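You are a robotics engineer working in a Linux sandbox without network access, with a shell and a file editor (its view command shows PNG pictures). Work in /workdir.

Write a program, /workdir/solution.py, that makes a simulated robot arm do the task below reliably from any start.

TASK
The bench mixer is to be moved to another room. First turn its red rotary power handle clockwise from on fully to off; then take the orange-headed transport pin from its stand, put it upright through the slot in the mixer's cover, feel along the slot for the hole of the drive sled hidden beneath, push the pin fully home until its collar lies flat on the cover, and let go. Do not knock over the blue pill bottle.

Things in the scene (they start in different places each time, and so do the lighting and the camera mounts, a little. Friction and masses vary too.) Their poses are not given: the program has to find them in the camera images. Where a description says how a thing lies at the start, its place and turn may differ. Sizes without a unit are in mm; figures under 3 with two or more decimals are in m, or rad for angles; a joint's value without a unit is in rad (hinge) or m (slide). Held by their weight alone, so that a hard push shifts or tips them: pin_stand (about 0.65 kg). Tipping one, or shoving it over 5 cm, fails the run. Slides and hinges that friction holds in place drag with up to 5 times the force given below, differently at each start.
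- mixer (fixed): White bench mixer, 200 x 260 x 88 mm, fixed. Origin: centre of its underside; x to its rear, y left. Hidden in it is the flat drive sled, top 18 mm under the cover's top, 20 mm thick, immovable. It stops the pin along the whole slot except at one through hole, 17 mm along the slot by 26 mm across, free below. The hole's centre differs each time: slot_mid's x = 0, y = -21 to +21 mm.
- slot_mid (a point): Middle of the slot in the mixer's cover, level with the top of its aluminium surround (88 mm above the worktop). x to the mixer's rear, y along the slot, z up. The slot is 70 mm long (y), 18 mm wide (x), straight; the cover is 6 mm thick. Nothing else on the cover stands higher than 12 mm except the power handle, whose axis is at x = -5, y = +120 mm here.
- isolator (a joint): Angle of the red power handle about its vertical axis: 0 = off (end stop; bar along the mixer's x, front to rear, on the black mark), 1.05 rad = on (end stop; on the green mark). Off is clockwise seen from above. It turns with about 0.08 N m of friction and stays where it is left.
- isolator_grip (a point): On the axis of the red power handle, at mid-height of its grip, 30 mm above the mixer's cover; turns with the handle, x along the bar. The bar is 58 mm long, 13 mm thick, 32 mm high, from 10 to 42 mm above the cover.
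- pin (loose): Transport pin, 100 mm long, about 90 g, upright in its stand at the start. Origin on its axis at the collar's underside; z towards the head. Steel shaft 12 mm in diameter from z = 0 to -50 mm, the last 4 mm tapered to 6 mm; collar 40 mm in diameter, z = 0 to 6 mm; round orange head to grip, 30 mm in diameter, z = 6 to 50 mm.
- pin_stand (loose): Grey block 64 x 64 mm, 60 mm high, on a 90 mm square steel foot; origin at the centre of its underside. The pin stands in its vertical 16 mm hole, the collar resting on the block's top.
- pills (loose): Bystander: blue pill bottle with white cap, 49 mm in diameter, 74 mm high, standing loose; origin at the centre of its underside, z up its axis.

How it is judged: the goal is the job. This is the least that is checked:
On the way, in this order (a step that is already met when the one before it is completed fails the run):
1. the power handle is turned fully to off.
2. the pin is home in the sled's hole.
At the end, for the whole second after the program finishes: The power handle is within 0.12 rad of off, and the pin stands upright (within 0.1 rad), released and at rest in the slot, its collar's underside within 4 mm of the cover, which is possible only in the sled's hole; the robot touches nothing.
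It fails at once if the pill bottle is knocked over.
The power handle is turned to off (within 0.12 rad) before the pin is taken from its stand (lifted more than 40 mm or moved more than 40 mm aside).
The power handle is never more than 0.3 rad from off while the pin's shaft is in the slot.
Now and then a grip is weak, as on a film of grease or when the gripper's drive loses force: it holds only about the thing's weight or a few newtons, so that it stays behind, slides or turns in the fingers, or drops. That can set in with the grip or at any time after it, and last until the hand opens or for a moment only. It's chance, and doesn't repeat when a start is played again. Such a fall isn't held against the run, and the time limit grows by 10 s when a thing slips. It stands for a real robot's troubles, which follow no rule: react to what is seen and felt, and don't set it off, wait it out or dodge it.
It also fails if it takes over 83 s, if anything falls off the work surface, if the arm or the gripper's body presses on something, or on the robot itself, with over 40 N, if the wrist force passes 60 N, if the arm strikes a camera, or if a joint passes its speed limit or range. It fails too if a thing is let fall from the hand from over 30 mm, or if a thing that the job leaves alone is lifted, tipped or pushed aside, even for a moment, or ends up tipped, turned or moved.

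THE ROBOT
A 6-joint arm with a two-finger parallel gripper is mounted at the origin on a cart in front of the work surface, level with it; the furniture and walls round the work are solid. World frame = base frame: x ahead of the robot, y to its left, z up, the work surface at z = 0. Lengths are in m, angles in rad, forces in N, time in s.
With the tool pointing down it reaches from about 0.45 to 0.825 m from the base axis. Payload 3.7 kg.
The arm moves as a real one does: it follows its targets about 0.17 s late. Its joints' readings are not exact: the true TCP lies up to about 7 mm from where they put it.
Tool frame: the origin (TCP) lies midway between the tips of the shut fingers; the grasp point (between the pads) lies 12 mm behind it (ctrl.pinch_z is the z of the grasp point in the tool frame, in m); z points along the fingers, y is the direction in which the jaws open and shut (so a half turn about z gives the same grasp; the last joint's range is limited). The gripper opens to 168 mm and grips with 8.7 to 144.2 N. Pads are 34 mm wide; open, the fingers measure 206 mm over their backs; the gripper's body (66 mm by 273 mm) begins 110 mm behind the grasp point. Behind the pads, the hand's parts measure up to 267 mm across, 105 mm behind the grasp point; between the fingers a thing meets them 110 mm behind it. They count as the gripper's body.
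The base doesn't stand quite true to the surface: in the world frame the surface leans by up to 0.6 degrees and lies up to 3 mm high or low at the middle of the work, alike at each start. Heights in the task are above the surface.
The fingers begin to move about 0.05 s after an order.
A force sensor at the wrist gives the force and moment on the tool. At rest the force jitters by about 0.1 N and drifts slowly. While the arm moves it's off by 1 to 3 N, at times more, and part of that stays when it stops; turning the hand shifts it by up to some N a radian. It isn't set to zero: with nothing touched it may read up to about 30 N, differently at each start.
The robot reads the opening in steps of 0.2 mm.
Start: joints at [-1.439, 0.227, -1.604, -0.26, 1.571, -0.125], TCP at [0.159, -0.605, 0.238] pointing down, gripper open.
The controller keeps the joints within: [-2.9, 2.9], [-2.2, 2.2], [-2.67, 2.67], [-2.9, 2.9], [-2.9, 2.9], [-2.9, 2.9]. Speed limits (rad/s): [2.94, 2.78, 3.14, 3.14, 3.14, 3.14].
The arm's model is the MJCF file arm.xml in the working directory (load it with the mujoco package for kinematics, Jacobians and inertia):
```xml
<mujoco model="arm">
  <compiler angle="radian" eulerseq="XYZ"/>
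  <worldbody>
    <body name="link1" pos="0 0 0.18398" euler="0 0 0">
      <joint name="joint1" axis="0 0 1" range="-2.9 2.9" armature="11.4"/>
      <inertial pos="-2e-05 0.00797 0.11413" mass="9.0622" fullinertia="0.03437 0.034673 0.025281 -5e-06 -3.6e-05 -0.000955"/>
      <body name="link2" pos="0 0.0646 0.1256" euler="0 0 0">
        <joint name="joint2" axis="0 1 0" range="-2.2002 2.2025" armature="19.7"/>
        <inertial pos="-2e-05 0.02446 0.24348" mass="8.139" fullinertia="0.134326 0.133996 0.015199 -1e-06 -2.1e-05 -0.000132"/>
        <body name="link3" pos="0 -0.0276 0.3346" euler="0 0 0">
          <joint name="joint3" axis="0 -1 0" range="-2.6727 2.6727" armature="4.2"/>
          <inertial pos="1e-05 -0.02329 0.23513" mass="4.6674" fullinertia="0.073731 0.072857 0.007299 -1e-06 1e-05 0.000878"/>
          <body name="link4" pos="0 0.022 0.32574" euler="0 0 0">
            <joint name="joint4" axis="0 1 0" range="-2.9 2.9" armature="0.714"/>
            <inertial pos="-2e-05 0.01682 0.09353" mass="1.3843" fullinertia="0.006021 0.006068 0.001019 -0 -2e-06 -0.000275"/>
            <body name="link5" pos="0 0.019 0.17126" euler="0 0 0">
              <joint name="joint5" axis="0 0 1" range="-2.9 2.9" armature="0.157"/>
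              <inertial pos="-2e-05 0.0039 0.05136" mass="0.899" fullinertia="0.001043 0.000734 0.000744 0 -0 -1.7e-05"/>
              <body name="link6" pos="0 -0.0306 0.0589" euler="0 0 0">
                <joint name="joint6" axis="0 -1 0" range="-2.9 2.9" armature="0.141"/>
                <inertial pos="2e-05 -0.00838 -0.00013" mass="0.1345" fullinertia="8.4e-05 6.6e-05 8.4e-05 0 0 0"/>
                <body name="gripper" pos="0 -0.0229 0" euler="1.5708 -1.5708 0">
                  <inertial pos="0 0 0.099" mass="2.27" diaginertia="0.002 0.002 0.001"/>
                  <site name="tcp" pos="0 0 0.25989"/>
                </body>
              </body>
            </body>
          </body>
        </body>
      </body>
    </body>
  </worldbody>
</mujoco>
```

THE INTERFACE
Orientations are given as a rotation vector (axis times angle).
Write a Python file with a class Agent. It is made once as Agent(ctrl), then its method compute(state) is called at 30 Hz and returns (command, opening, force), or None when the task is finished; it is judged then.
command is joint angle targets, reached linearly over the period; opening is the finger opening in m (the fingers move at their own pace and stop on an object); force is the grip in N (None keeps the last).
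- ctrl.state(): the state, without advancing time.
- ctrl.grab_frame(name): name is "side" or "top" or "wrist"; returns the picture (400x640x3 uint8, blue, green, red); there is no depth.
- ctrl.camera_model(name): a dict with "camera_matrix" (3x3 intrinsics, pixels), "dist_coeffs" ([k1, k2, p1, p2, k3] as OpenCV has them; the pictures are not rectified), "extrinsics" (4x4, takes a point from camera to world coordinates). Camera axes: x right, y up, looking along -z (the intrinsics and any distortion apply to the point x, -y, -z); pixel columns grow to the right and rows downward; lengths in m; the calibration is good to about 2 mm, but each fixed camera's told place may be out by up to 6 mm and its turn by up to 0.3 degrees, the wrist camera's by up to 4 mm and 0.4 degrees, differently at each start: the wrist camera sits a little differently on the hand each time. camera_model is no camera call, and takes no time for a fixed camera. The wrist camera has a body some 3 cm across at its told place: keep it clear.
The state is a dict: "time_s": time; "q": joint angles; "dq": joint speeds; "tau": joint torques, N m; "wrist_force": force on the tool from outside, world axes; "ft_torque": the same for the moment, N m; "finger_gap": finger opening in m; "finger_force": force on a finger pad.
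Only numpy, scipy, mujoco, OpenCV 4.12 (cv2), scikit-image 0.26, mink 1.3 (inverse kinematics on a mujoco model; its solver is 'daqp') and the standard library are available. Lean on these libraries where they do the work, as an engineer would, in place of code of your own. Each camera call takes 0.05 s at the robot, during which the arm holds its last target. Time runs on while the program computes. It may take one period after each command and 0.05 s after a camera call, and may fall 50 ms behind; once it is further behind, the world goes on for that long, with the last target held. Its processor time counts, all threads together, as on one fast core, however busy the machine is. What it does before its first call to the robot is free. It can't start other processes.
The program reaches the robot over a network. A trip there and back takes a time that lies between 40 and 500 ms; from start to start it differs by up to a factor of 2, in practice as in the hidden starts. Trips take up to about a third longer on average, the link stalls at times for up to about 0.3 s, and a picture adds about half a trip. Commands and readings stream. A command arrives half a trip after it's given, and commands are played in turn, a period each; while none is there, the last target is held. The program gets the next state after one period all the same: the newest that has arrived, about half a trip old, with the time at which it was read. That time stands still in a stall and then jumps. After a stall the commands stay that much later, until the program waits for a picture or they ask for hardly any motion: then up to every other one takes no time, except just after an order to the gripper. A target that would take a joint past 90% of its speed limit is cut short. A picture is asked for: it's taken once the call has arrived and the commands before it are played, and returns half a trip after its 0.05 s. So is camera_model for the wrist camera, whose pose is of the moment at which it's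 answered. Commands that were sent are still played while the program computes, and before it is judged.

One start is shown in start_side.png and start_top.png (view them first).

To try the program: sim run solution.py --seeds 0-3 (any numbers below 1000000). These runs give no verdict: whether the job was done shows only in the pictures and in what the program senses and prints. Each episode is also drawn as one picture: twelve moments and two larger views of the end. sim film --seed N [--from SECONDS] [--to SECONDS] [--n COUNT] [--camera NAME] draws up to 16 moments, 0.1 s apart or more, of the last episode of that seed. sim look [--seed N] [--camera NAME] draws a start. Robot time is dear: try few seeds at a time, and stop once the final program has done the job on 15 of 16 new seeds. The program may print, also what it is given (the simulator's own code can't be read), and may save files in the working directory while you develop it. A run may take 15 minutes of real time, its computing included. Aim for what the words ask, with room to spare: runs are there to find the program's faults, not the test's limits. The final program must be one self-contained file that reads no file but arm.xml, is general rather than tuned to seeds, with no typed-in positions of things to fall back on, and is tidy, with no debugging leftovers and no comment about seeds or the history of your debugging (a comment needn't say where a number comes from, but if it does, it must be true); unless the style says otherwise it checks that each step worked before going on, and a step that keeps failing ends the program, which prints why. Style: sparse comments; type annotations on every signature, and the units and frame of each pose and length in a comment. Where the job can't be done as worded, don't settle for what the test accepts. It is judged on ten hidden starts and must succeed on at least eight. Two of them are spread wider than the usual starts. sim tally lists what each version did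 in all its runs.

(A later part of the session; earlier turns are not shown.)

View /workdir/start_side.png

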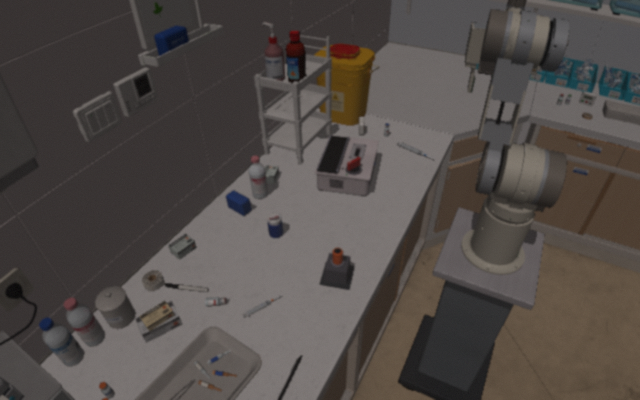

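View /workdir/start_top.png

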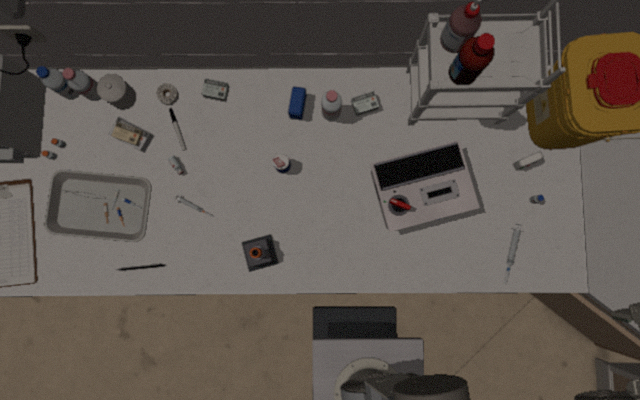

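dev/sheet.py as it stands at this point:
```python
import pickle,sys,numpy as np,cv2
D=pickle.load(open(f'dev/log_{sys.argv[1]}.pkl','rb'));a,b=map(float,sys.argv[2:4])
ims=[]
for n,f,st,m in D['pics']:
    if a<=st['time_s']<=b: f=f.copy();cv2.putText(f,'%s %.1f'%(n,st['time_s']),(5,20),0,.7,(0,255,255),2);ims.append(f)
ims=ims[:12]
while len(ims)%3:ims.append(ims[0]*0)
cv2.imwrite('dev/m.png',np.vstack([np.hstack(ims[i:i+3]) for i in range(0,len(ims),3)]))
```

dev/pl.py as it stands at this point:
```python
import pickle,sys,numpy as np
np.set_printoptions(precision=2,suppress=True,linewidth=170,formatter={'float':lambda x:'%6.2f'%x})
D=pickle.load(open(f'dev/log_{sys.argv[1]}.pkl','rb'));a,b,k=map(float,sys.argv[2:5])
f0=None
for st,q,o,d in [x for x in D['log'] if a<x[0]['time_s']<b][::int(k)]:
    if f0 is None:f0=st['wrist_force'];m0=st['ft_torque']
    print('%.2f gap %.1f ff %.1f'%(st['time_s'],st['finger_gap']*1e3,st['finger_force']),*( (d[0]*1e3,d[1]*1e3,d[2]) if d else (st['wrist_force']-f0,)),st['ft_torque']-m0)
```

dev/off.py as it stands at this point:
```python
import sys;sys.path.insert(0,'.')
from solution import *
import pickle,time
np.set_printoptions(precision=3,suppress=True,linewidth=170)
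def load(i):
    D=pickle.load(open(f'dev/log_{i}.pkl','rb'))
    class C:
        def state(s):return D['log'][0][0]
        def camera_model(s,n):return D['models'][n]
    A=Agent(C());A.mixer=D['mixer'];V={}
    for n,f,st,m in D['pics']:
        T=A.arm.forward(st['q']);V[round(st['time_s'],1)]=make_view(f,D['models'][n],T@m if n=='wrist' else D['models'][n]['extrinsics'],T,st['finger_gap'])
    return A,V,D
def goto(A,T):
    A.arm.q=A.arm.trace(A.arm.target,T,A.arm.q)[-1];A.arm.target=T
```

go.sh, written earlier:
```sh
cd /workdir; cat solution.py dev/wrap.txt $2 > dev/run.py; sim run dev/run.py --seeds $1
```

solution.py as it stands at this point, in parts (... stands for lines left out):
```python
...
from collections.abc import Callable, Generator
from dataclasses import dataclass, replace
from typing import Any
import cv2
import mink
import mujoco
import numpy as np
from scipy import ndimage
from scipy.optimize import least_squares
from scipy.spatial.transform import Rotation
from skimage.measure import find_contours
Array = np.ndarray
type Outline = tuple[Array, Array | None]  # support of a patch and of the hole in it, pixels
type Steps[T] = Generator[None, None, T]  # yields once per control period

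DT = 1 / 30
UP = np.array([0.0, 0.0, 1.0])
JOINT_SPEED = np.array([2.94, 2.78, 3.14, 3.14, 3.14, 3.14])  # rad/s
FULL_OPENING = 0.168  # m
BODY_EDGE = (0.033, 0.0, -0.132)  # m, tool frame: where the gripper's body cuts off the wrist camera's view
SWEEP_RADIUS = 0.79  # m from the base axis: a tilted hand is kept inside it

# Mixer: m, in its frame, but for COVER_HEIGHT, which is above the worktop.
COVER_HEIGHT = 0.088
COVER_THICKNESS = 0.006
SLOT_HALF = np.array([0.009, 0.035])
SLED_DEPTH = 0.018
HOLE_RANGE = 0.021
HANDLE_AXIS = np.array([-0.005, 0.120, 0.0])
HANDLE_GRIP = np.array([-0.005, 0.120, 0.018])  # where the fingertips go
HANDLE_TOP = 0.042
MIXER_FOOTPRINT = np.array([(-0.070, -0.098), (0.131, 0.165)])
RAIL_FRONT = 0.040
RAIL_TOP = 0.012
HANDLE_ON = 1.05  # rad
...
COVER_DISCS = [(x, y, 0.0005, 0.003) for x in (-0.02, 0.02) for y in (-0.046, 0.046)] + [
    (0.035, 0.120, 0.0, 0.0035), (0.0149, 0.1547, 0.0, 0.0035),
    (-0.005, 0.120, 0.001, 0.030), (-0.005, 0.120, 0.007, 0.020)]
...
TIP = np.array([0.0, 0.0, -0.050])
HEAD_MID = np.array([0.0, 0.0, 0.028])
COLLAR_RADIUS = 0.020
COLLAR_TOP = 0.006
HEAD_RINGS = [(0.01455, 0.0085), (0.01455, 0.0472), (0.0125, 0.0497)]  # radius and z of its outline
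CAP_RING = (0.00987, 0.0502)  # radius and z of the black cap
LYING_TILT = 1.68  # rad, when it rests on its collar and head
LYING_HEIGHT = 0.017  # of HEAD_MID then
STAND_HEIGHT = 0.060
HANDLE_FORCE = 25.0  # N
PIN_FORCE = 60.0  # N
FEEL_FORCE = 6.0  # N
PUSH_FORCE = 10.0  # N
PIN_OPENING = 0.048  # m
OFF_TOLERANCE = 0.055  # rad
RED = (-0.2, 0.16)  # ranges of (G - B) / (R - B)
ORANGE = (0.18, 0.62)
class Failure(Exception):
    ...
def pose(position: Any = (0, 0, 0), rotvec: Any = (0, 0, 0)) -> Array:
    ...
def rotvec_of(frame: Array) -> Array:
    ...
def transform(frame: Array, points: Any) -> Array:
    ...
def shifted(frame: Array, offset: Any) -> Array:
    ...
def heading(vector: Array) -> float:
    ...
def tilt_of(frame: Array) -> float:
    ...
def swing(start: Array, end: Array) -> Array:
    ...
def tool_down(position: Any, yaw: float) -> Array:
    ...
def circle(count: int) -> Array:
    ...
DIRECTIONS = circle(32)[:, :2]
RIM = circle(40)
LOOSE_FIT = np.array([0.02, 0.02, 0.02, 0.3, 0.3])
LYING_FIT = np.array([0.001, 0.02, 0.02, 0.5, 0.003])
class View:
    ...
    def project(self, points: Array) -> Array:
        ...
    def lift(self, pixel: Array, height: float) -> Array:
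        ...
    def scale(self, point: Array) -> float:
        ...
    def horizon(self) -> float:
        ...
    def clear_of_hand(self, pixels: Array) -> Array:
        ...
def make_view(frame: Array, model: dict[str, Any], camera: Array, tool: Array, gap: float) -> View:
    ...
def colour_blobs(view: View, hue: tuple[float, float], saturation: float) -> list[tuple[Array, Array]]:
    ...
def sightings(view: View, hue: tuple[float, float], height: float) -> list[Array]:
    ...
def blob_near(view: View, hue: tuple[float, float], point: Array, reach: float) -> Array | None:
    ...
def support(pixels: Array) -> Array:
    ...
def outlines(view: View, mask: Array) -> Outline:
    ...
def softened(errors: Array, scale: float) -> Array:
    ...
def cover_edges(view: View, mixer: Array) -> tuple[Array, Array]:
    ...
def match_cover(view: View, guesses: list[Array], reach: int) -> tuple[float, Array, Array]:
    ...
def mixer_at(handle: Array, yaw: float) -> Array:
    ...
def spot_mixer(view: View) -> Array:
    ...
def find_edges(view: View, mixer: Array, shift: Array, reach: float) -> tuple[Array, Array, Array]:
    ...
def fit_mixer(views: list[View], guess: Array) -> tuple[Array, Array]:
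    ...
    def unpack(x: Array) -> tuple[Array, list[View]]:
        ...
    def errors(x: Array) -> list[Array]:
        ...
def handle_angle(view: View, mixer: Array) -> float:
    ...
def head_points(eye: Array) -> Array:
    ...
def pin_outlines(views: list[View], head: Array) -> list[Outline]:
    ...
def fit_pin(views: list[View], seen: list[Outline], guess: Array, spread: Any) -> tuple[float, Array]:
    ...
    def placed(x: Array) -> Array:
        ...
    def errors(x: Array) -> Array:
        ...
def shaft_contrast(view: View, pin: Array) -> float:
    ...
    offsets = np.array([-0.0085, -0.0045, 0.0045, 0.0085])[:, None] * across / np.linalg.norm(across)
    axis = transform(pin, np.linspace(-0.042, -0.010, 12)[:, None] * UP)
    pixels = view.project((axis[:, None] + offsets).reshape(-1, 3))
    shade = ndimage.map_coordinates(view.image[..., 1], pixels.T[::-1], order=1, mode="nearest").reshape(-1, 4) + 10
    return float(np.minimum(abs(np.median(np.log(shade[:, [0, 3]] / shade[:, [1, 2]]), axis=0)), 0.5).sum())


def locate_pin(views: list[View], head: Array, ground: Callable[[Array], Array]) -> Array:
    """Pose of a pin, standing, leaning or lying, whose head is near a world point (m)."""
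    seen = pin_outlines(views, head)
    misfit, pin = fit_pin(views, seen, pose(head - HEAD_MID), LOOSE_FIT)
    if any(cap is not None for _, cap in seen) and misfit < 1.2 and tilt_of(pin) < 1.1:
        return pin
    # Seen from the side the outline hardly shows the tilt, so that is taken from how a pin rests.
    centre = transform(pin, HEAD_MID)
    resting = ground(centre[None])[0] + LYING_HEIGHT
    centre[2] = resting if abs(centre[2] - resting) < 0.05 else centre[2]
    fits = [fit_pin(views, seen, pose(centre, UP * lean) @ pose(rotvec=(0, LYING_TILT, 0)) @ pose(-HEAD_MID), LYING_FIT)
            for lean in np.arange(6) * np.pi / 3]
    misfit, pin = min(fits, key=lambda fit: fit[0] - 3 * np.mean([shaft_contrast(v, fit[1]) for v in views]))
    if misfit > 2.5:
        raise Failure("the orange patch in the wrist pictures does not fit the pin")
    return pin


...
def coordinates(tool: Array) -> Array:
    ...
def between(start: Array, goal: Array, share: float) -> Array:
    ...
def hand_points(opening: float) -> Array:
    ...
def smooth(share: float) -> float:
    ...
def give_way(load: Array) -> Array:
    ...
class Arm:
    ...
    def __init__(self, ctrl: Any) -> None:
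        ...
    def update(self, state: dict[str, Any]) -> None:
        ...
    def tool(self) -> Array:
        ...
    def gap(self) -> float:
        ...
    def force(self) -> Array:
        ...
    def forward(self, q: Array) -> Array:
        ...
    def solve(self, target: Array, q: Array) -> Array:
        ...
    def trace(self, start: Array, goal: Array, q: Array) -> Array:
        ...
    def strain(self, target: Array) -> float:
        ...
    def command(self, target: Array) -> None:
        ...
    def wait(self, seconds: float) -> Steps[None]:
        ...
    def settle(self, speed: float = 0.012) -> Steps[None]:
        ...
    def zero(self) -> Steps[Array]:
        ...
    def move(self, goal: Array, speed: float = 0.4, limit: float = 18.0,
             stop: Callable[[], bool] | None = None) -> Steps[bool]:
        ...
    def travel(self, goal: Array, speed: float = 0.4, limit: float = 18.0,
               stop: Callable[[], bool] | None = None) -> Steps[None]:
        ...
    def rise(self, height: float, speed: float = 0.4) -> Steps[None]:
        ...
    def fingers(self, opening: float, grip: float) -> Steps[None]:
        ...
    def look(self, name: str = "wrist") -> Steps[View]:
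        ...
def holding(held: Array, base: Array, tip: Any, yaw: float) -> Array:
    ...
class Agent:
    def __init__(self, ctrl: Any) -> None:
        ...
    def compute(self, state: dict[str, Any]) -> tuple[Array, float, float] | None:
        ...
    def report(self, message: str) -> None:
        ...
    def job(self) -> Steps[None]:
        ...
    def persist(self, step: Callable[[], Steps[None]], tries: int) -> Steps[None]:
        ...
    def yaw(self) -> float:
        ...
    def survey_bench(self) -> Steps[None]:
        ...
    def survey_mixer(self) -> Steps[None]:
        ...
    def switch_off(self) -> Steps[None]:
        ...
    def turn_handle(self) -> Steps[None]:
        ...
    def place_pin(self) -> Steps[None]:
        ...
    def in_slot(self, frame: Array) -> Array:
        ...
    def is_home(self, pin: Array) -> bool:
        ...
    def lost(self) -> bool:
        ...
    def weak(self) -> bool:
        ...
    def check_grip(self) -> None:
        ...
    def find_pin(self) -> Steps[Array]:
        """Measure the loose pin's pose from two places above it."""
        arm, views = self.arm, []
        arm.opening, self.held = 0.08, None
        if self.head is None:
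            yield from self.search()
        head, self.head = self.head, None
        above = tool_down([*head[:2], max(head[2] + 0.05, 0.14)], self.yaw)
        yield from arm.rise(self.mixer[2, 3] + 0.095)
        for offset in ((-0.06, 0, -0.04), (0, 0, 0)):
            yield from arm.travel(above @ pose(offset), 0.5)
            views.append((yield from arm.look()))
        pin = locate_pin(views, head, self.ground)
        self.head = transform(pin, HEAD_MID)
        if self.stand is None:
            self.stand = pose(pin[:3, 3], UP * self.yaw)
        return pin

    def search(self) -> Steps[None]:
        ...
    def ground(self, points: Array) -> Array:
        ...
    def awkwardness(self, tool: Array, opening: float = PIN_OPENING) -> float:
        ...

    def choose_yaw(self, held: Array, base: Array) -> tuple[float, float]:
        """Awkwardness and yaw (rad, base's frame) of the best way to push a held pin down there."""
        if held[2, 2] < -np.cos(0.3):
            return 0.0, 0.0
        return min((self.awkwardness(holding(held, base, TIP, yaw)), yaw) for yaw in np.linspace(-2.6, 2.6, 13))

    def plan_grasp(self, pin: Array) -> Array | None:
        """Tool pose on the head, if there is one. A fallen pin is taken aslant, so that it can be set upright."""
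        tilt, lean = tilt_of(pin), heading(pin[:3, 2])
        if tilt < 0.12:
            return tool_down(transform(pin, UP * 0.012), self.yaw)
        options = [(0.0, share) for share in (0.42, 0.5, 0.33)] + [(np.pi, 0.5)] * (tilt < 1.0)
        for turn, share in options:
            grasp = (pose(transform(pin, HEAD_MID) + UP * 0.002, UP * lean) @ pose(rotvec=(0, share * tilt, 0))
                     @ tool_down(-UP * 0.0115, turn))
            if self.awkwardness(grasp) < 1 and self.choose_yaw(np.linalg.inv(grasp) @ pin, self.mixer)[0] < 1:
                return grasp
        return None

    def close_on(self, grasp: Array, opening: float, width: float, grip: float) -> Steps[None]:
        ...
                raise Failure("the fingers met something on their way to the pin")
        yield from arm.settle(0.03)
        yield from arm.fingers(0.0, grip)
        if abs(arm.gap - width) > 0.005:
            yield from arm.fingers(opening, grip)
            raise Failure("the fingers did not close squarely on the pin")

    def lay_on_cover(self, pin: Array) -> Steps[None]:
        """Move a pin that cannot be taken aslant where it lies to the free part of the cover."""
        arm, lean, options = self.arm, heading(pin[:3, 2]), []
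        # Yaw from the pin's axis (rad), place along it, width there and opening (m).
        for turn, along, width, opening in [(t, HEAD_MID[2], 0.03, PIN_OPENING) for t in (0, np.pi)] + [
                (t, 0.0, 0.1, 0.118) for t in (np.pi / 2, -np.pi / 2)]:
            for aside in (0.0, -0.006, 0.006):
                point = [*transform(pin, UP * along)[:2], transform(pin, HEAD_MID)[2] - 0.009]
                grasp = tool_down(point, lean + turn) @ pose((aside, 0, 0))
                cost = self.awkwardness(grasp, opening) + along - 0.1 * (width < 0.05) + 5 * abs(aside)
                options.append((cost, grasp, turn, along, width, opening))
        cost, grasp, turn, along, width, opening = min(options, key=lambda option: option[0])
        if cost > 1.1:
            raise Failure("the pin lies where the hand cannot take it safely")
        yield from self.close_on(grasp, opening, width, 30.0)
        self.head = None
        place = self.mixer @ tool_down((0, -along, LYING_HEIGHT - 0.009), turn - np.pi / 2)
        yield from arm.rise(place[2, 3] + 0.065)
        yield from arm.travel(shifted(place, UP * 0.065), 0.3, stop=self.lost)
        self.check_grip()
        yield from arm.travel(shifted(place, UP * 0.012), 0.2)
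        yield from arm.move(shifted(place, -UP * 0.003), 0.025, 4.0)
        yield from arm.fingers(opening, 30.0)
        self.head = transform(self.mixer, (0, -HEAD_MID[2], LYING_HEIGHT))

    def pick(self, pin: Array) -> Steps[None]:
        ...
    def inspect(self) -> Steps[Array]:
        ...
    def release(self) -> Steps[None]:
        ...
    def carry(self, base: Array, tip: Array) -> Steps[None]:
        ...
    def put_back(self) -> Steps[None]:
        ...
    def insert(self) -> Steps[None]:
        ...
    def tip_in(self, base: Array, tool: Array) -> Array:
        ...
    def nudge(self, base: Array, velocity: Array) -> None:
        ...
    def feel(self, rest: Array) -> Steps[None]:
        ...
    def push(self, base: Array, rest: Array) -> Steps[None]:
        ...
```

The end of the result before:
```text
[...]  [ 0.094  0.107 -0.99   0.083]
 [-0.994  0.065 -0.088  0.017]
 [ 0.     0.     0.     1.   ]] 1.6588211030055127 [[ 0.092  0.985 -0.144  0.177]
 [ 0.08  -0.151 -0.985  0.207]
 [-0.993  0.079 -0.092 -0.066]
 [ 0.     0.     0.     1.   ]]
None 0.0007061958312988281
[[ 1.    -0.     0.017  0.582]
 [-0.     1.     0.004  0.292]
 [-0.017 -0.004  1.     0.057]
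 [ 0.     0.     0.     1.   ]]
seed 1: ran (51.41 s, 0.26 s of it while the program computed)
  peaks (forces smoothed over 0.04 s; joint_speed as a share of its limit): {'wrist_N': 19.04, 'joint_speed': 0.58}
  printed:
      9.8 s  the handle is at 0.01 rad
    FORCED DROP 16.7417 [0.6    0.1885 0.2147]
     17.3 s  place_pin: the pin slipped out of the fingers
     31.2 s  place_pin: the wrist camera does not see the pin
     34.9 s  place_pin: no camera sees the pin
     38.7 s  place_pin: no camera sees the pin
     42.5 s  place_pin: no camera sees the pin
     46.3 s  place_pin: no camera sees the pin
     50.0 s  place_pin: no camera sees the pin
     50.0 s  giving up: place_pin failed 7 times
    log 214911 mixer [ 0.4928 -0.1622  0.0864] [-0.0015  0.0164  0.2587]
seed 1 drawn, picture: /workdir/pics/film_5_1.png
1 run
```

```bash
cd /workdir; python dev/sheet.py 214911 17 39; python dev/pl.py 214911 22 30 5
```

View /workdir/dev/m.png

```bash
cd /workdir; sim film --seed 1 --from 22.5 --to 30 --n 16 --camera wrist
```

```text
22.02 gap 117.7 ff 0.0 [  0.00   0.00   0.00] [  0.00   0.00   0.00]
22.19 gap 117.9 ff 0.0 [  0.58  -1.10  -0.51] [ -0.15   0.01   0.01]
22.36 gap 117.9 ff 0.0 [  0.39  -0.99  -1.20] [ -0.00  -0.01   0.00]
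22.52 gap 117.9 ff 0.0 [  0.17   0.80   0.11] [  0.17   0.02  -0.00]
22.69 gap 117.9 ff 0.0 [  1.25  -1.26   2.44] [  0.01   0.01   0.01]
22.86 gap 117.9 ff 0.0 [  1.77   0.75   1.02] [  0.01   0.01   0.02]
23.02 gap 117.9 ff 0.0 [  0.85  -0.16  -1.81] [  0.02   0.01   0.02]
23.19 gap 117.9 ff 0.0 [  1.55  -0.28  -2.99] [  0.00  -0.01   0.01]
23.36 gap 117.9 ff 0.0 [ -0.25  -0.11  -2.09] [  0.01   0.04   0.01]
23.52 gap 117.9 ff 0.0 [  0.81  -0.05   0.26] [  0.02  -0.02   0.01]
23.69 gap 117.9 ff 0.0 [  0.74   0.10  -0.91] [  0.02   0.02   0.01]
23.86 gap 117.9 ff 0.0 [ -0.32   0.31  -1.45] [  0.01   0.02   0.02]
24.02 gap 117.9 ff 0.0 [  0.61   0.55  -2.08] [  0.03   0.01  -0.00]
24.19 gap 117.9 ff 0.0 [  0.29  -0.14  -0.73] [  0.01  -0.01   0.01]
24.36 gap 113.7 ff 0.0 [  0.37  -0.12  -0.98] [  0.01   0.00   0.02]
24.52 gap 99.8 ff 30.0 [  0.45  -0.11  -0.98] [ -0.04   0.01   0.01]
24.69 gap 100.2 ff 15.9 [  0.61   0.40  -3.03] [  0.03  -0.03   0.01]
24.86 gap 99.6 ff 30.0 [  0.59  -0.08  -4.05] [  0.02   0.04   0.01]
25.02 gap 99.6 ff 30.0 [  1.43  -0.55  -2.83] [  0.02  -0.00   0.00]
25.19 gap 99.6 ff 30.0 [  1.47  -0.58  -1.17] [  0.02   0.01   0.02]
25.36 gap 99.6 ff 30.0 [  0.49   0.34  -0.60] [  0.03   0.03   0.02]
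25.52 gap 99.6 ff 30.0 [  0.98   0.51  -0.29] [  0.11  -0.03  -0.01]
25.69 gap 99.6 ff 30.0 [  1.79   1.95  -2.26] [  0.24  -0.09   0.02]
25.86 gap 99.6 ff 30.0 [  1.45   1.72  -1.23] [  0.14  -0.09   0.00]
26.02 gap 99.6 ff 30.0 [  1.60   0.82  -1.71] [  0.07  -0.07   0.01]
26.19 gap 99.6 ff 30.0 [  0.98  -0.54  -1.94] [ -0.02  -0.05   0.00]
26.36 gap 99.6 ff 30.0 [  0.17  -1.10  -2.54] [ -0.10   0.00   0.02]
26.52 gap 99.6 ff 30.0 [ -0.66  -1.94  -1.98] [ -0.11   0.05  -0.00]
26.69 gap 99.6 ff 30.0 [ -1.60  -1.57  -1.37] [ -0.15   0.12   0.01]
26.86 gap 99.6 ff 30.0 [  0.30   0.53  -0.25] [  0.07  -0.02   0.00]
27.02 gap 99.6 ff 30.0 [  0.49   0.79   0.31] [  0.03  -0.03   0.00]
27.19 gap 99.6 ff 30.0 [  0.49   0.40  -3.31] [  0.01  -0.05   0.00]
27.36 gap 99.6 ff 30.0 [  0.01   0.03  -3.35] [  0.03  -0.01   0.01]
27.52 gap 99.6 ff 30.0 [  0.16  -0.36  -1.28] [  0.02  -0.04   0.00]
27.69 gap 99.6 ff 30.0 [  0.58  -0.15  -1.21] [  0.02  -0.03  -0.00]
27.86 gap 99.6 ff 30.0 [  0.53   0.26  -1.85] [  0.02  -0.04   0.01]
28.02 gap 99.6 ff 29.8 [  0.56   2.46   7.74] [  0.41  -0.08  -0.02]
28.19 gap 104.0 ff 0.0 [  0.38   0.26  -0.95] [  0.02  -0.01   0.01]
28.36 gap 117.3 ff 0.0 [  0.91  -0.23  -1.05] [  0.01  -0.02   0.00]
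28.52 gap 109.4 ff 0.0 [  0.77  -0.33  -1.51] [  0.00  -0.05  -0.01]
28.69 gap 99.6 ff 30.0 [  0.22  -0.13  -4.21] [  0.03  -0.02   0.01]
28.86 gap 99.6 ff 30.0 [  1.06   0.02  -0.98] [  0.02  -0.04   0.02]
29.02 gap 99.6 ff 30.0 [  1.03  -0.09  -0.04] [  0.03  -0.02   0.00]
29.19 gap 99.6 ff 30.0 [  1.07   0.70  -0.36] [  0.11  -0.13   0.00]
29.36 gap 99.6 ff 30.0 [  2.66   1.33  -2.65] [  0.16  -0.18   0.00]
29.52 gap 99.6 ff 30.0 [  0.06  -0.38  -2.78] [ -0.03   0.02  -0.00]
29.69 gap 99.6 ff 30.0 [ -0.99  -1.08  -1.94] [ -0.14   0.21   0.00]
29.86 gap 99.6 ff 30.0 [  0.86   0.16  -1.48] [  0.04   0.02  -0.00]
```

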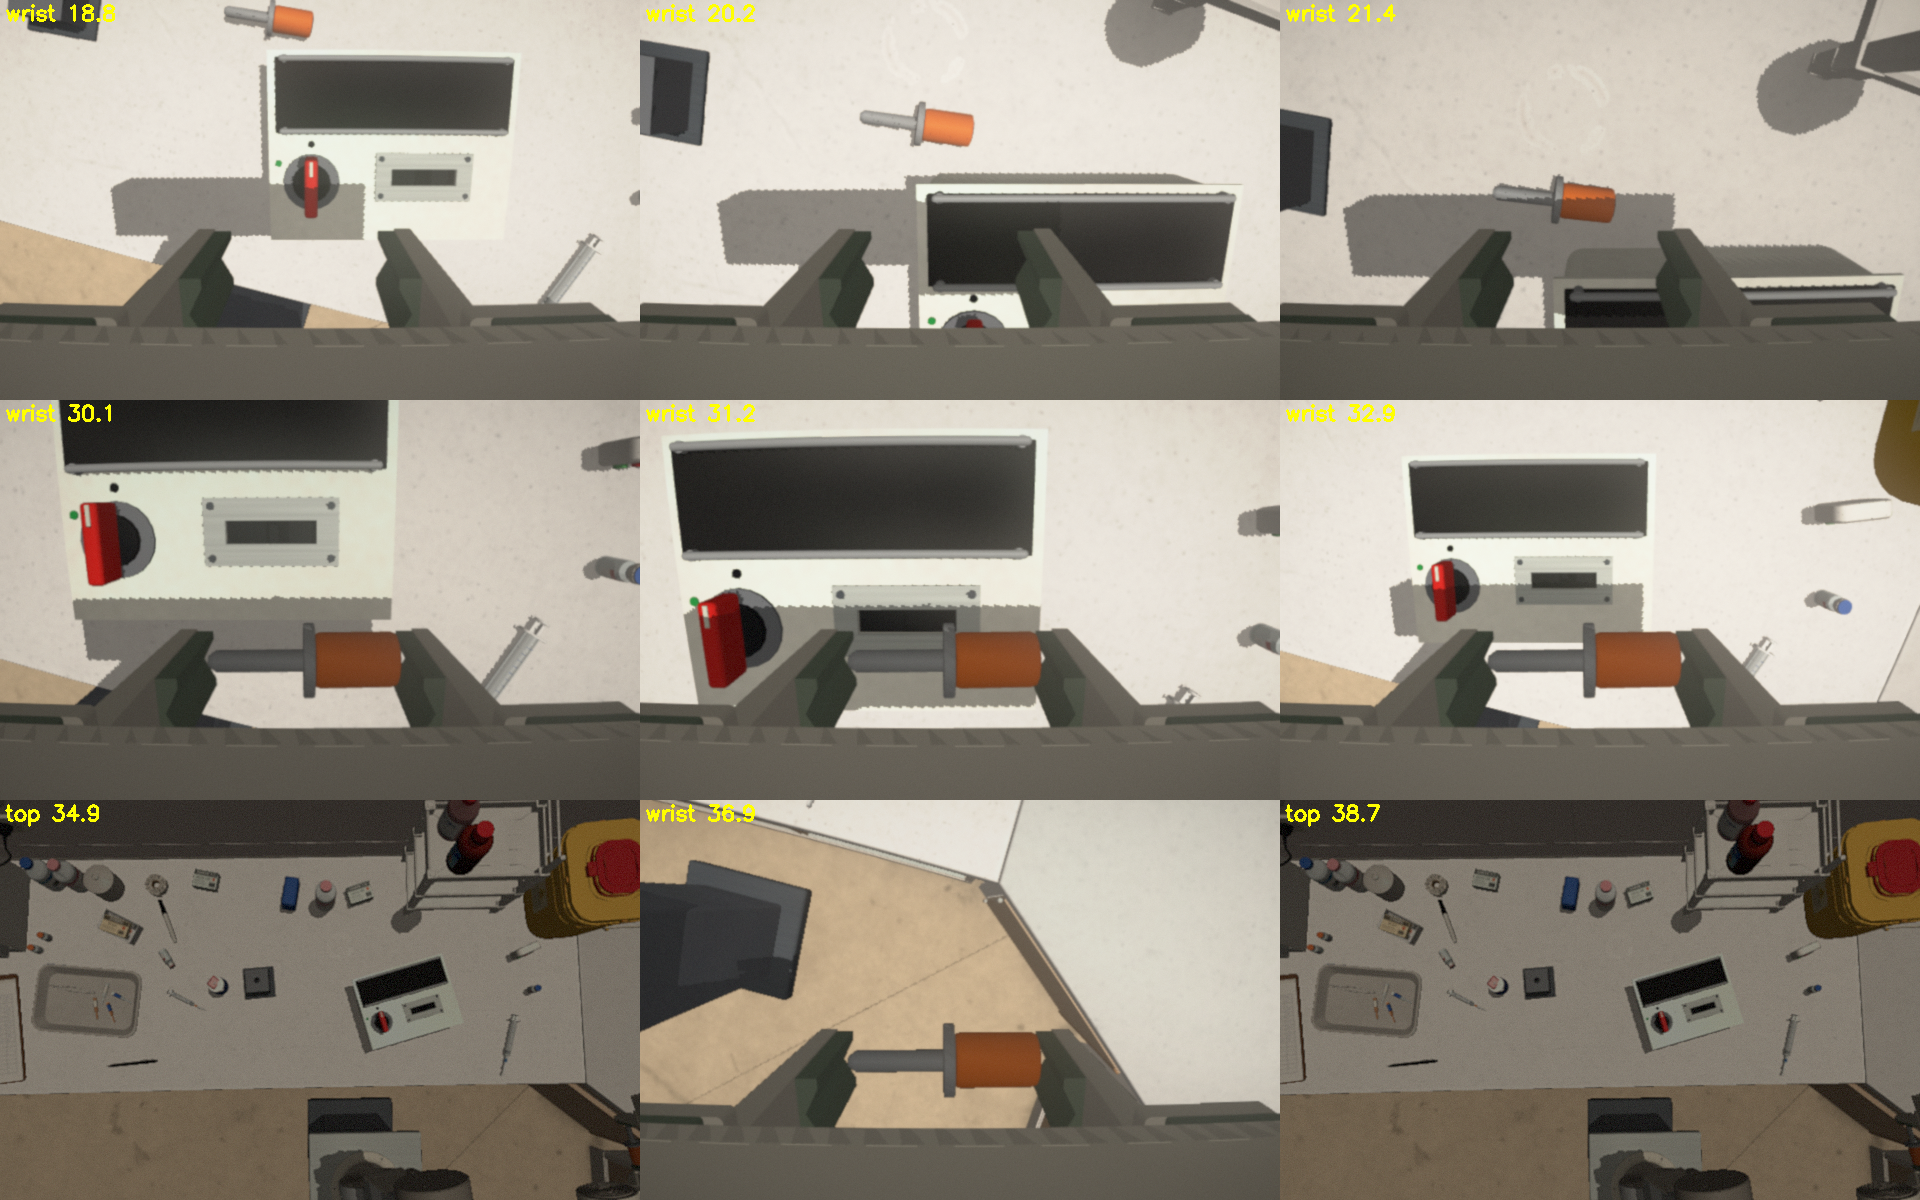

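```text
picture: /workdir/pics/part_0_1.png
```

```bash
cd /workdir; python - <<'E'
s=open('solution.py').read()
s=s.replace("arm.opening, self.held = 0.08, None","arm.opening, self.held = max(arm.opening, 0.08), None")
s=s.replace("shifted(place, -UP * 0.003), 0.025, 4.0)","shifted(place, -UP * 0.003), 0.015, 4.0)")
open('solution.py','w').write(s)
E
sed -i 's/^DROP_AT=.*/DROP_AT=np.random.default_rng().uniform(.04,.3)/' dev/drop.txt; bash dev/go.sh 1-3 dev/drop.txt
```

```text
seed 1: ran (43.53 s, 0.44 s of it while the program computed)
  peaks (forces smoothed over 0.04 s; joint_speed as a share of its limit): {'wrist_N': 16.66, 'joint_speed': 0.57}
  printed:
      9.8 s  the handle is at 0.01 rad
    FORCED DROP 17.3 [ 0.5818 -0.007   0.2147]
     17.9 s  place_pin: the pin slipped out of the fingers
     42.1 s  the pin's collar is at [ 0.8 -5.2  0.7] mm in the slot's frame
     42.1 s  done: the handle is off and the pin is home
    log 214986 mixer [ 0.4928 -0.1622  0.0864] [-0.0015  0.0164  0.2587]
seed 2: ran (49.63 s, 0.39 s of it while the program computed)
  peaks (forces smoothed over 0.04 s; joint_speed as a share of its limit): {'wrist_N': 56.88, 'joint_speed': 0.58}
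  printed:
      9.5 s  the handle is at 0.00 rad
    FORCED DROP 17.4917 [0.5482 0.2108 0.2152]
     18.1 s  place_pin: the pin slipped out of the fingers
     48.2 s  the pin's collar is at [-0.6  9.4 -1.2] mm in the slot's frame
     48.2 s  done: the handle is off and the pin is home
    log 214986 mixer [ 0.5589 -0.2574  0.0847] [-0.0006  0.0163 -0.2615]
seed 3: stopped at 83.00 s: out of time (83.0 s, 1.1 s of it while the program computed)
  peaks (forces smoothed over 0.04 s; joint_speed as a share of its limit): {'wrist_N': 23.41, 'joint_speed': 0.59}
  printed:
      9.6 s  the handle is at 0.00 rad
    FORCED DROP 17.4167 [ 0.6509 -0.0072  0.2137]
     18.0 s  place_pin: the pin slipped out of the fingers
     35.1 s  place_pin: the pin lies where it cannot be set upright
     48.1 s  place_pin: the pin lies where it cannot be set upright
     61.0 s  place_pin: the pin lies where it cannot be set upright
     74.2 s  place_pin: the pin lies where it cannot be set upright
    log 214986 mixer [ 0.5774 -0.2948  0.0868] [0.0043 0.0083 0.0357]
seed 1 drawn, picture: /workdir/pics/film_8_1.png
seed 2 drawn, picture: /workdir/pics/film_8_2.png
seed 3 drawn, picture: /workdir/pics/film_8_3.png
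3 run
```

```bash
cd /workdir; sed -i "s/s._id='%.0f'%(_tm.time()%1e6)/s._id=str(np.random.default_rng().integers(1e6))/" dev/wrap.txt; python dev/sheet.py 214986 17 36; sim film --seed 2 --from 21 --to 48 --n 16 --camera side
```

View /workdir/dev/m.png

View /workdir/pics/film_8_2.png

```text
picture: /workdir/pics/part_1_2.png
```

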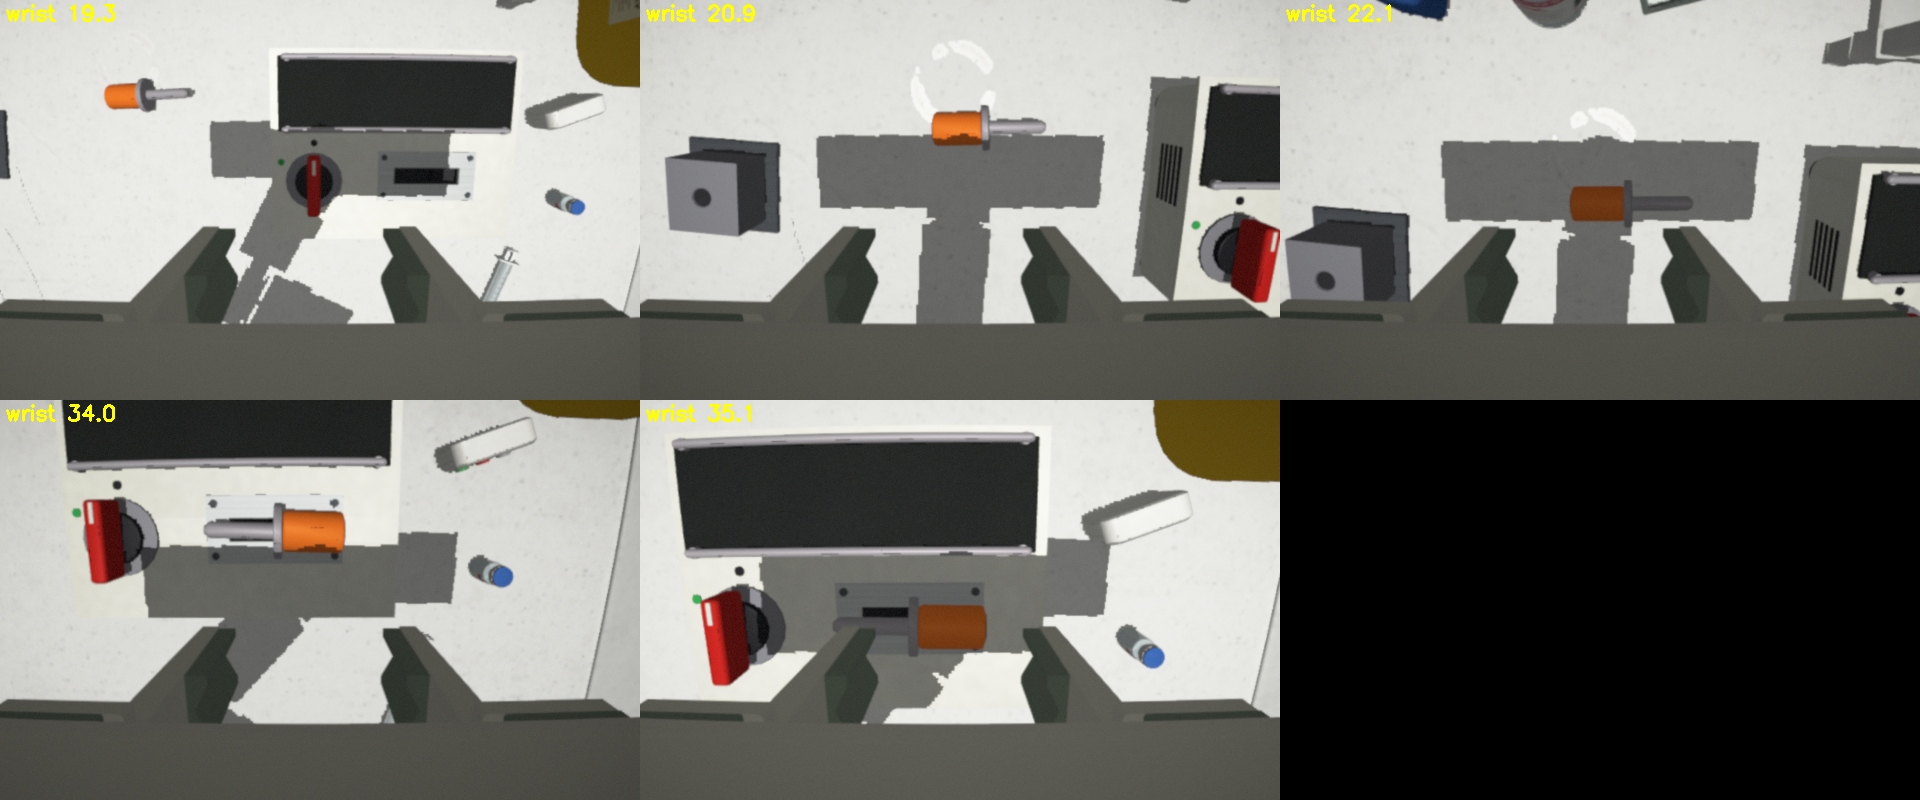

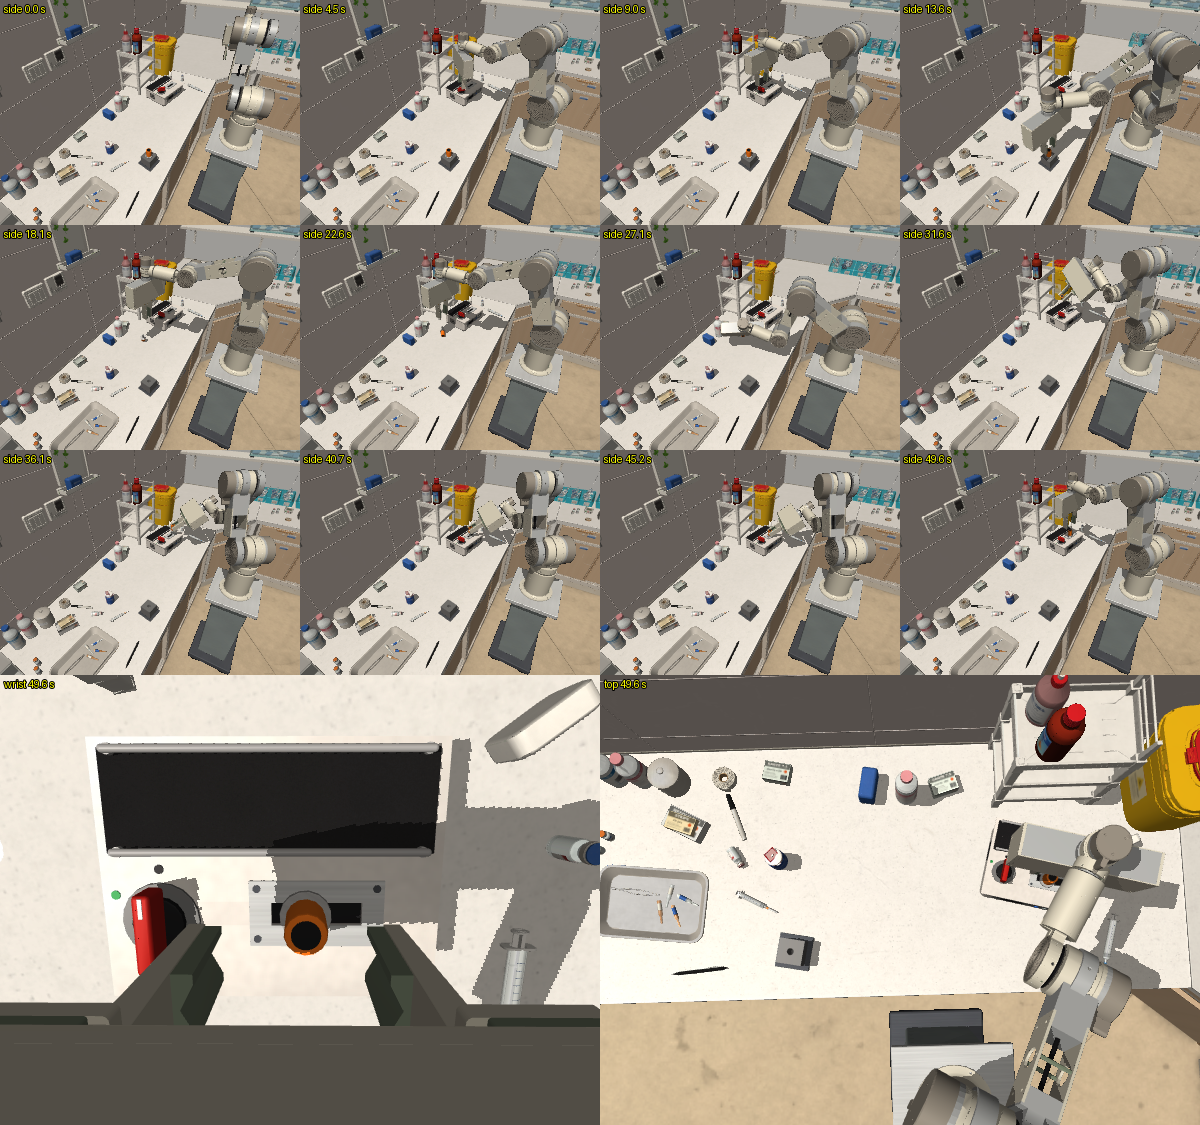

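```bash
cd /workdir; python - <<'E'
s=open('solution.py').read()
def rep(a,b):
    global s
    assert a in s,a
    s=s.replace(a,b)
def cut(a,b,new):
    global s
    i=s.index(a);j=s.index(b,i);s=s[:i]+new+s[j:]
rep("SWEEP_RADIUS = 0.79","SWEEP_RADIUS = 0.80")
rep("""    fits = [fit_pin(views, seen, pose(centre, UP * lean) @ pose(rotvec=(0, LYING_TILT, 0)) @ pose(-HEAD_MID), LYING_FIT)
            for lean in np.arange(6) * np.pi / 3]""","    fits = [fit_pin(views, seen, lying(centre, lean), LYING_FIT) for lean in np.arange(6) * np.pi / 3]")
rep("def locate_pin(",'''def lying(head: Array, lean: float) -> Array:
    """Pose of a pin on its side, with its head's middle at a point (m) and its z at a heading (rad)."""
    return pose(head, UP * lean) @ pose(rotvec=(0, LYING_TILT, 0)) @ pose(-HEAD_MID)


def locate_pin(''')
cut("    def lay_on_cover(","    def pick(",'''    def plan_level_grasp(self, pin: Array) -> tuple[Array, float, float]:
        """Tool pose, width (m) and opening (m) to take a lying pin from above: by the head, or end to end."""
        lean, height = heading(pin[:3, 2]), transform(pin, HEAD_MID)[2] - 0.009
        for centre, width, opening, turns in ((HEAD_MID, 0.03, PIN_OPENING, (0, np.pi)),
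                                              (np.zeros(3), 0.1, 0.118, (np.pi / 2, -np.pi / 2))):
            grasps = [tool_down([*transform(pin, centre)[:2], height], lean + turn) for turn in turns]
            for aside in (0.0, -0.006, 0.006):
                grasp = min((g @ pose((aside, 0, 0)) for g in grasps), key=lambda g: abs(coordinates(g)[3]))
                if self.awkwardness(grasp, opening) < 1.05:
                    return grasp, width, opening
        raise Failure("the pin lies where the hand cannot take it safely")

    def plan_lay(self, pin: Array, grasp: Array) -> tuple[Array, Array]:
        """Tool and pin pose that lay a pin on the slot's surround so that it can be taken aslant."""
        in_pin = np.linalg.inv(pose(transform(pin, HEAD_MID), UP * heading(pin[:3, 2]))) @ grasp
        for lean in (-1.57, -2.0, -2.4, 2.4, -2.8, 2.8, np.pi):
            head = transform(self.mixer @ pose(rotvec=UP * lean), (HEAD_MID[2], 0, LYING_HEIGHT))
            place, laid = pose(head, UP * (self.yaw + lean)) @ in_pin, lying(head, self.yaw + lean)
            if self.arm.strain(place) < 1 and self.plan_grasp(laid, 0.97) is not None:
                return place, laid
        raise Failure("the pin could not be set upright from the cover either")

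    def lay_on_cover(self, pin: Array) -> Steps[None]:
        """Move a pin that cannot be taken aslant where it lies."""
        arm = self.arm
        grasp, width, opening = self.plan_level_grasp(pin)
        place, laid = self.plan_lay(pin, grasp)
        yield from self.close_on(grasp, opening, width, 30.0)
        self.head = None
        yield from arm.rise(place[2, 3] + 0.065)
        yield from arm.travel(shifted(place, UP * 0.065), 0.3, stop=self.lost)
        self.check_grip()
        yield from arm.travel(shifted(place, UP * 0.012), 0.2)
        yield from arm.move(shifted(place, -UP * 0.002), 0.015, 4.0)
        yield from arm.fingers(opening, 30.0)
        self.head = transform(laid, HEAD_MID)

''')
rep("def plan_grasp(self, pin: Array)","def plan_grasp(self, pin: Array, limit: float = 1.0)")
rep("if self.awkwardness(grasp) < 1 and self.choose_yaw(np.linalg.inv(grasp) @ pin, self.mixer)[0] < 1:","if self.awkwardness(grasp) < limit and self.choose_yaw(np.linalg.inv(grasp) @ pin, self.mixer)[0] < limit:")
open('solution.py','w').write(s)
E
cat > dev/t5.py <<'E'
from off import *
A,V,D=load(214986);rng=np.random.default_rng(0);import collections
c=collections.Counter()
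for i in range(200):
    A.mixer=pose([rng.uniform(.41,.64),rng.uniform(-.31,.02),.087],UP*rng.uniform(-.35,.35));A.stand=pose([rng.uniform(.38,.62),rng.uniform(.25,.45),.06])
    while 1:
        t=rng.uniform();h=A.stand[:3,3]*t+A.mixer[:3,3]*(1-t)+rng.normal(0,.05,3);g=A.ground(h[None])[0];h[2]=g+.017;pin=lying(h,rng.uniform(-3.14,3.14))
        P=transform(pin,np.vstack([RIM*.015+UP*.05,RIM*.02,RIM*.006+TIP]))
        if h[0]>.33 and (abs(A.ground(P)-g)<.013).all():break
    goto(A,tool_down([*h[:2],.16],A.yaw));t=time.time()
    try:
        if A.plan_grasp(pin) is not None:r='direct'
        else:
            g,w,o=A.plan_level_grasp(pin);A.plan_lay(pin,g);r='lay%.2f'%w
    except Failure as f:r=str(f);print(r,A.mixer[:2,3],round(A.yaw,2),h,A.in_slot(pin)[:3,3],round(heading(pin[:3,2]),1))
    c[r]+=1;c['t']=max(c['t'],time.time()-t)
print(c)
E
python dev/t5.py; sed 's/^DROP_AT=.*/DROP_AT=.235/' dev/drop.txt > dev/drop2.txt;  bash dev/go.sh 2 dev/drop2.txt
```

```text
the pin lies where the hand cannot take it safely [ 0.508 -0.105] 0.35 [0.684 0.243 0.016] [ 0.266  0.289 -0.068] -0.5
the pin lies where the hand cannot take it safely [ 0.531 -0.137] -0.29 [ 0.576 -0.076  0.104] [0.009 0.049 0.02 ] 0.6
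the pin lies where the hand cannot take it safely [ 0.501 -0.243] 0.31 [ 0.415 -0.066  0.016] [-0.009  0.215 -0.068] -2.1
the pin lies where the hand cannot take it safely [ 0.604 -0.283] 0.26 [ 0.57  -0.219  0.104] [0.001 0.049 0.02 ] 2.5
the pin could not be set upright from the cover either [ 0.413 -0.003] -0.18 [0.448 0.014 0.104] [0.052 0.005 0.02 ] 2.3
the pin could not be set upright from the cover either [ 0.489 -0.125] -0.33 [ 0.488 -0.108  0.104] [0.019 0.027 0.02 ] -3.1
the pin could not be set upright from the cover either [0.471 0.001] -0.27 [0.63  0.156 0.016] [ 0.083  0.19  -0.068] -0.2
the pin could not be set upright from the cover either [0.458 0.009] -0.11 [ 0.48  -0.062  0.104] [ 0.057 -0.064  0.02 ] -3.1
the pin could not be set upright from the cover either [ 0.439 -0.159] 0.2 [0.517 0.069 0.016] [ 0.147  0.198 -0.068] 2.9
the pin lies where the hand cannot take it safely [ 0.602 -0.025] 0.31 [0.59  0.047 0.104] [-0.017  0.076  0.02 ] 0.2
the pin could not be set upright from the cover either [0.412 0.014] -0.25 [ 0.461 -0.001  0.116] [ 0.072 -0.021  0.032] 2.1
the pin could not be set upright from the cover either [ 0.522 -0.034] -0.23 [0.568 0.011 0.104] [0.037 0.082 0.02 ] -1.9
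the pin lies where the hand cannot take it safely [ 0.497 -0.004] -0.08 [0.391 0.194 0.016] [-0.144  0.172 -0.068] 0.6
the pin lies where the hand cannot take it safely [ 0.469 -0.278] -0.22 [ 0.371 -0.042  0.016] [-0.141  0.181 -0.068] 1.6
the pin could not be set upright from the cover either [ 0.504 -0.008] -0.29 [0.503 0.239 0.016] [-0.098  0.245 -0.068] -0.6
the pin could not be set upright from the cover either [ 0.445 -0.02 ] 0.02 [0.455 0.193 0.016] [-0.014  0.219 -0.068] -0.2
the pin lies where the hand cannot take it safely [ 0.444 -0.23 ] 0.3 [ 0.453 -0.151  0.104] [0.059 0.067 0.02 ] -3.0
the pin lies where the hand cannot take it safely [ 0.482 -0.297] -0.24 [ 0.376 -0.16   0.016] [-0.159  0.124 -0.068] -0.9
the pin could not be set upright from the cover either [ 0.414 -0.171] 0.04 [0.618 0.345 0.016] [ 0.237  0.484 -0.068] 2.1
the pin lies where the hand cannot take it safely [ 0.426 -0.217] -0.24 [ 0.34  -0.12   0.016] [-0.127  0.093 -0.068] -1.0
the pin could not be set upright from the cover either [ 0.451 -0.039] -0.18 [0.451 0.218 0.016] [-0.072  0.259 -0.068] -0.4
the pin lies where the hand cannot take it safely [ 0.472 -0.201] -0.16 [0.366 0.082 0.016] [-0.136  0.239 -0.068] 2.0
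the pin could not be set upright from the cover either [ 0.563 -0.039] 0.04 [0.454 0.085 0.016] [-0.101  0.1   -0.068] 1.7
Counter({'direct': 84, 'lay0.03': 78, 'lay0.10': 15, 'the pin could not be set upright from the cover either': 12, 'the pin lies where the hand cannot take it safely': 11, 't': 0.11537981033325195})
seed 2: ran (48.41 s, 0.38 s of it while the program computed)
  peaks (forces smoothed over 0.04 s; joint_speed as a share of its limit): {'wrist_N': 54.45, 'joint_speed': 0.58}
  printed:
      9.5 s  the handle is at 0.00 rad
    FORCED DROP 17.5083 [0.5482 0.2108 0.2155]
     18.1 s  place_pin: the pin slipped out of the fingers
     47.0 s  the pin's collar is at [-0.8  9.5 -1.9] mm in the slot's frame
     47.0 s  done: the handle is off and the pin is home
    log 874661 mixer [ 0.5589 -0.2575  0.0848] [-0.0011  0.0154 -0.2616]
seed 2 drawn, picture: /workdir/pics/film_9_2.png
1 run
```

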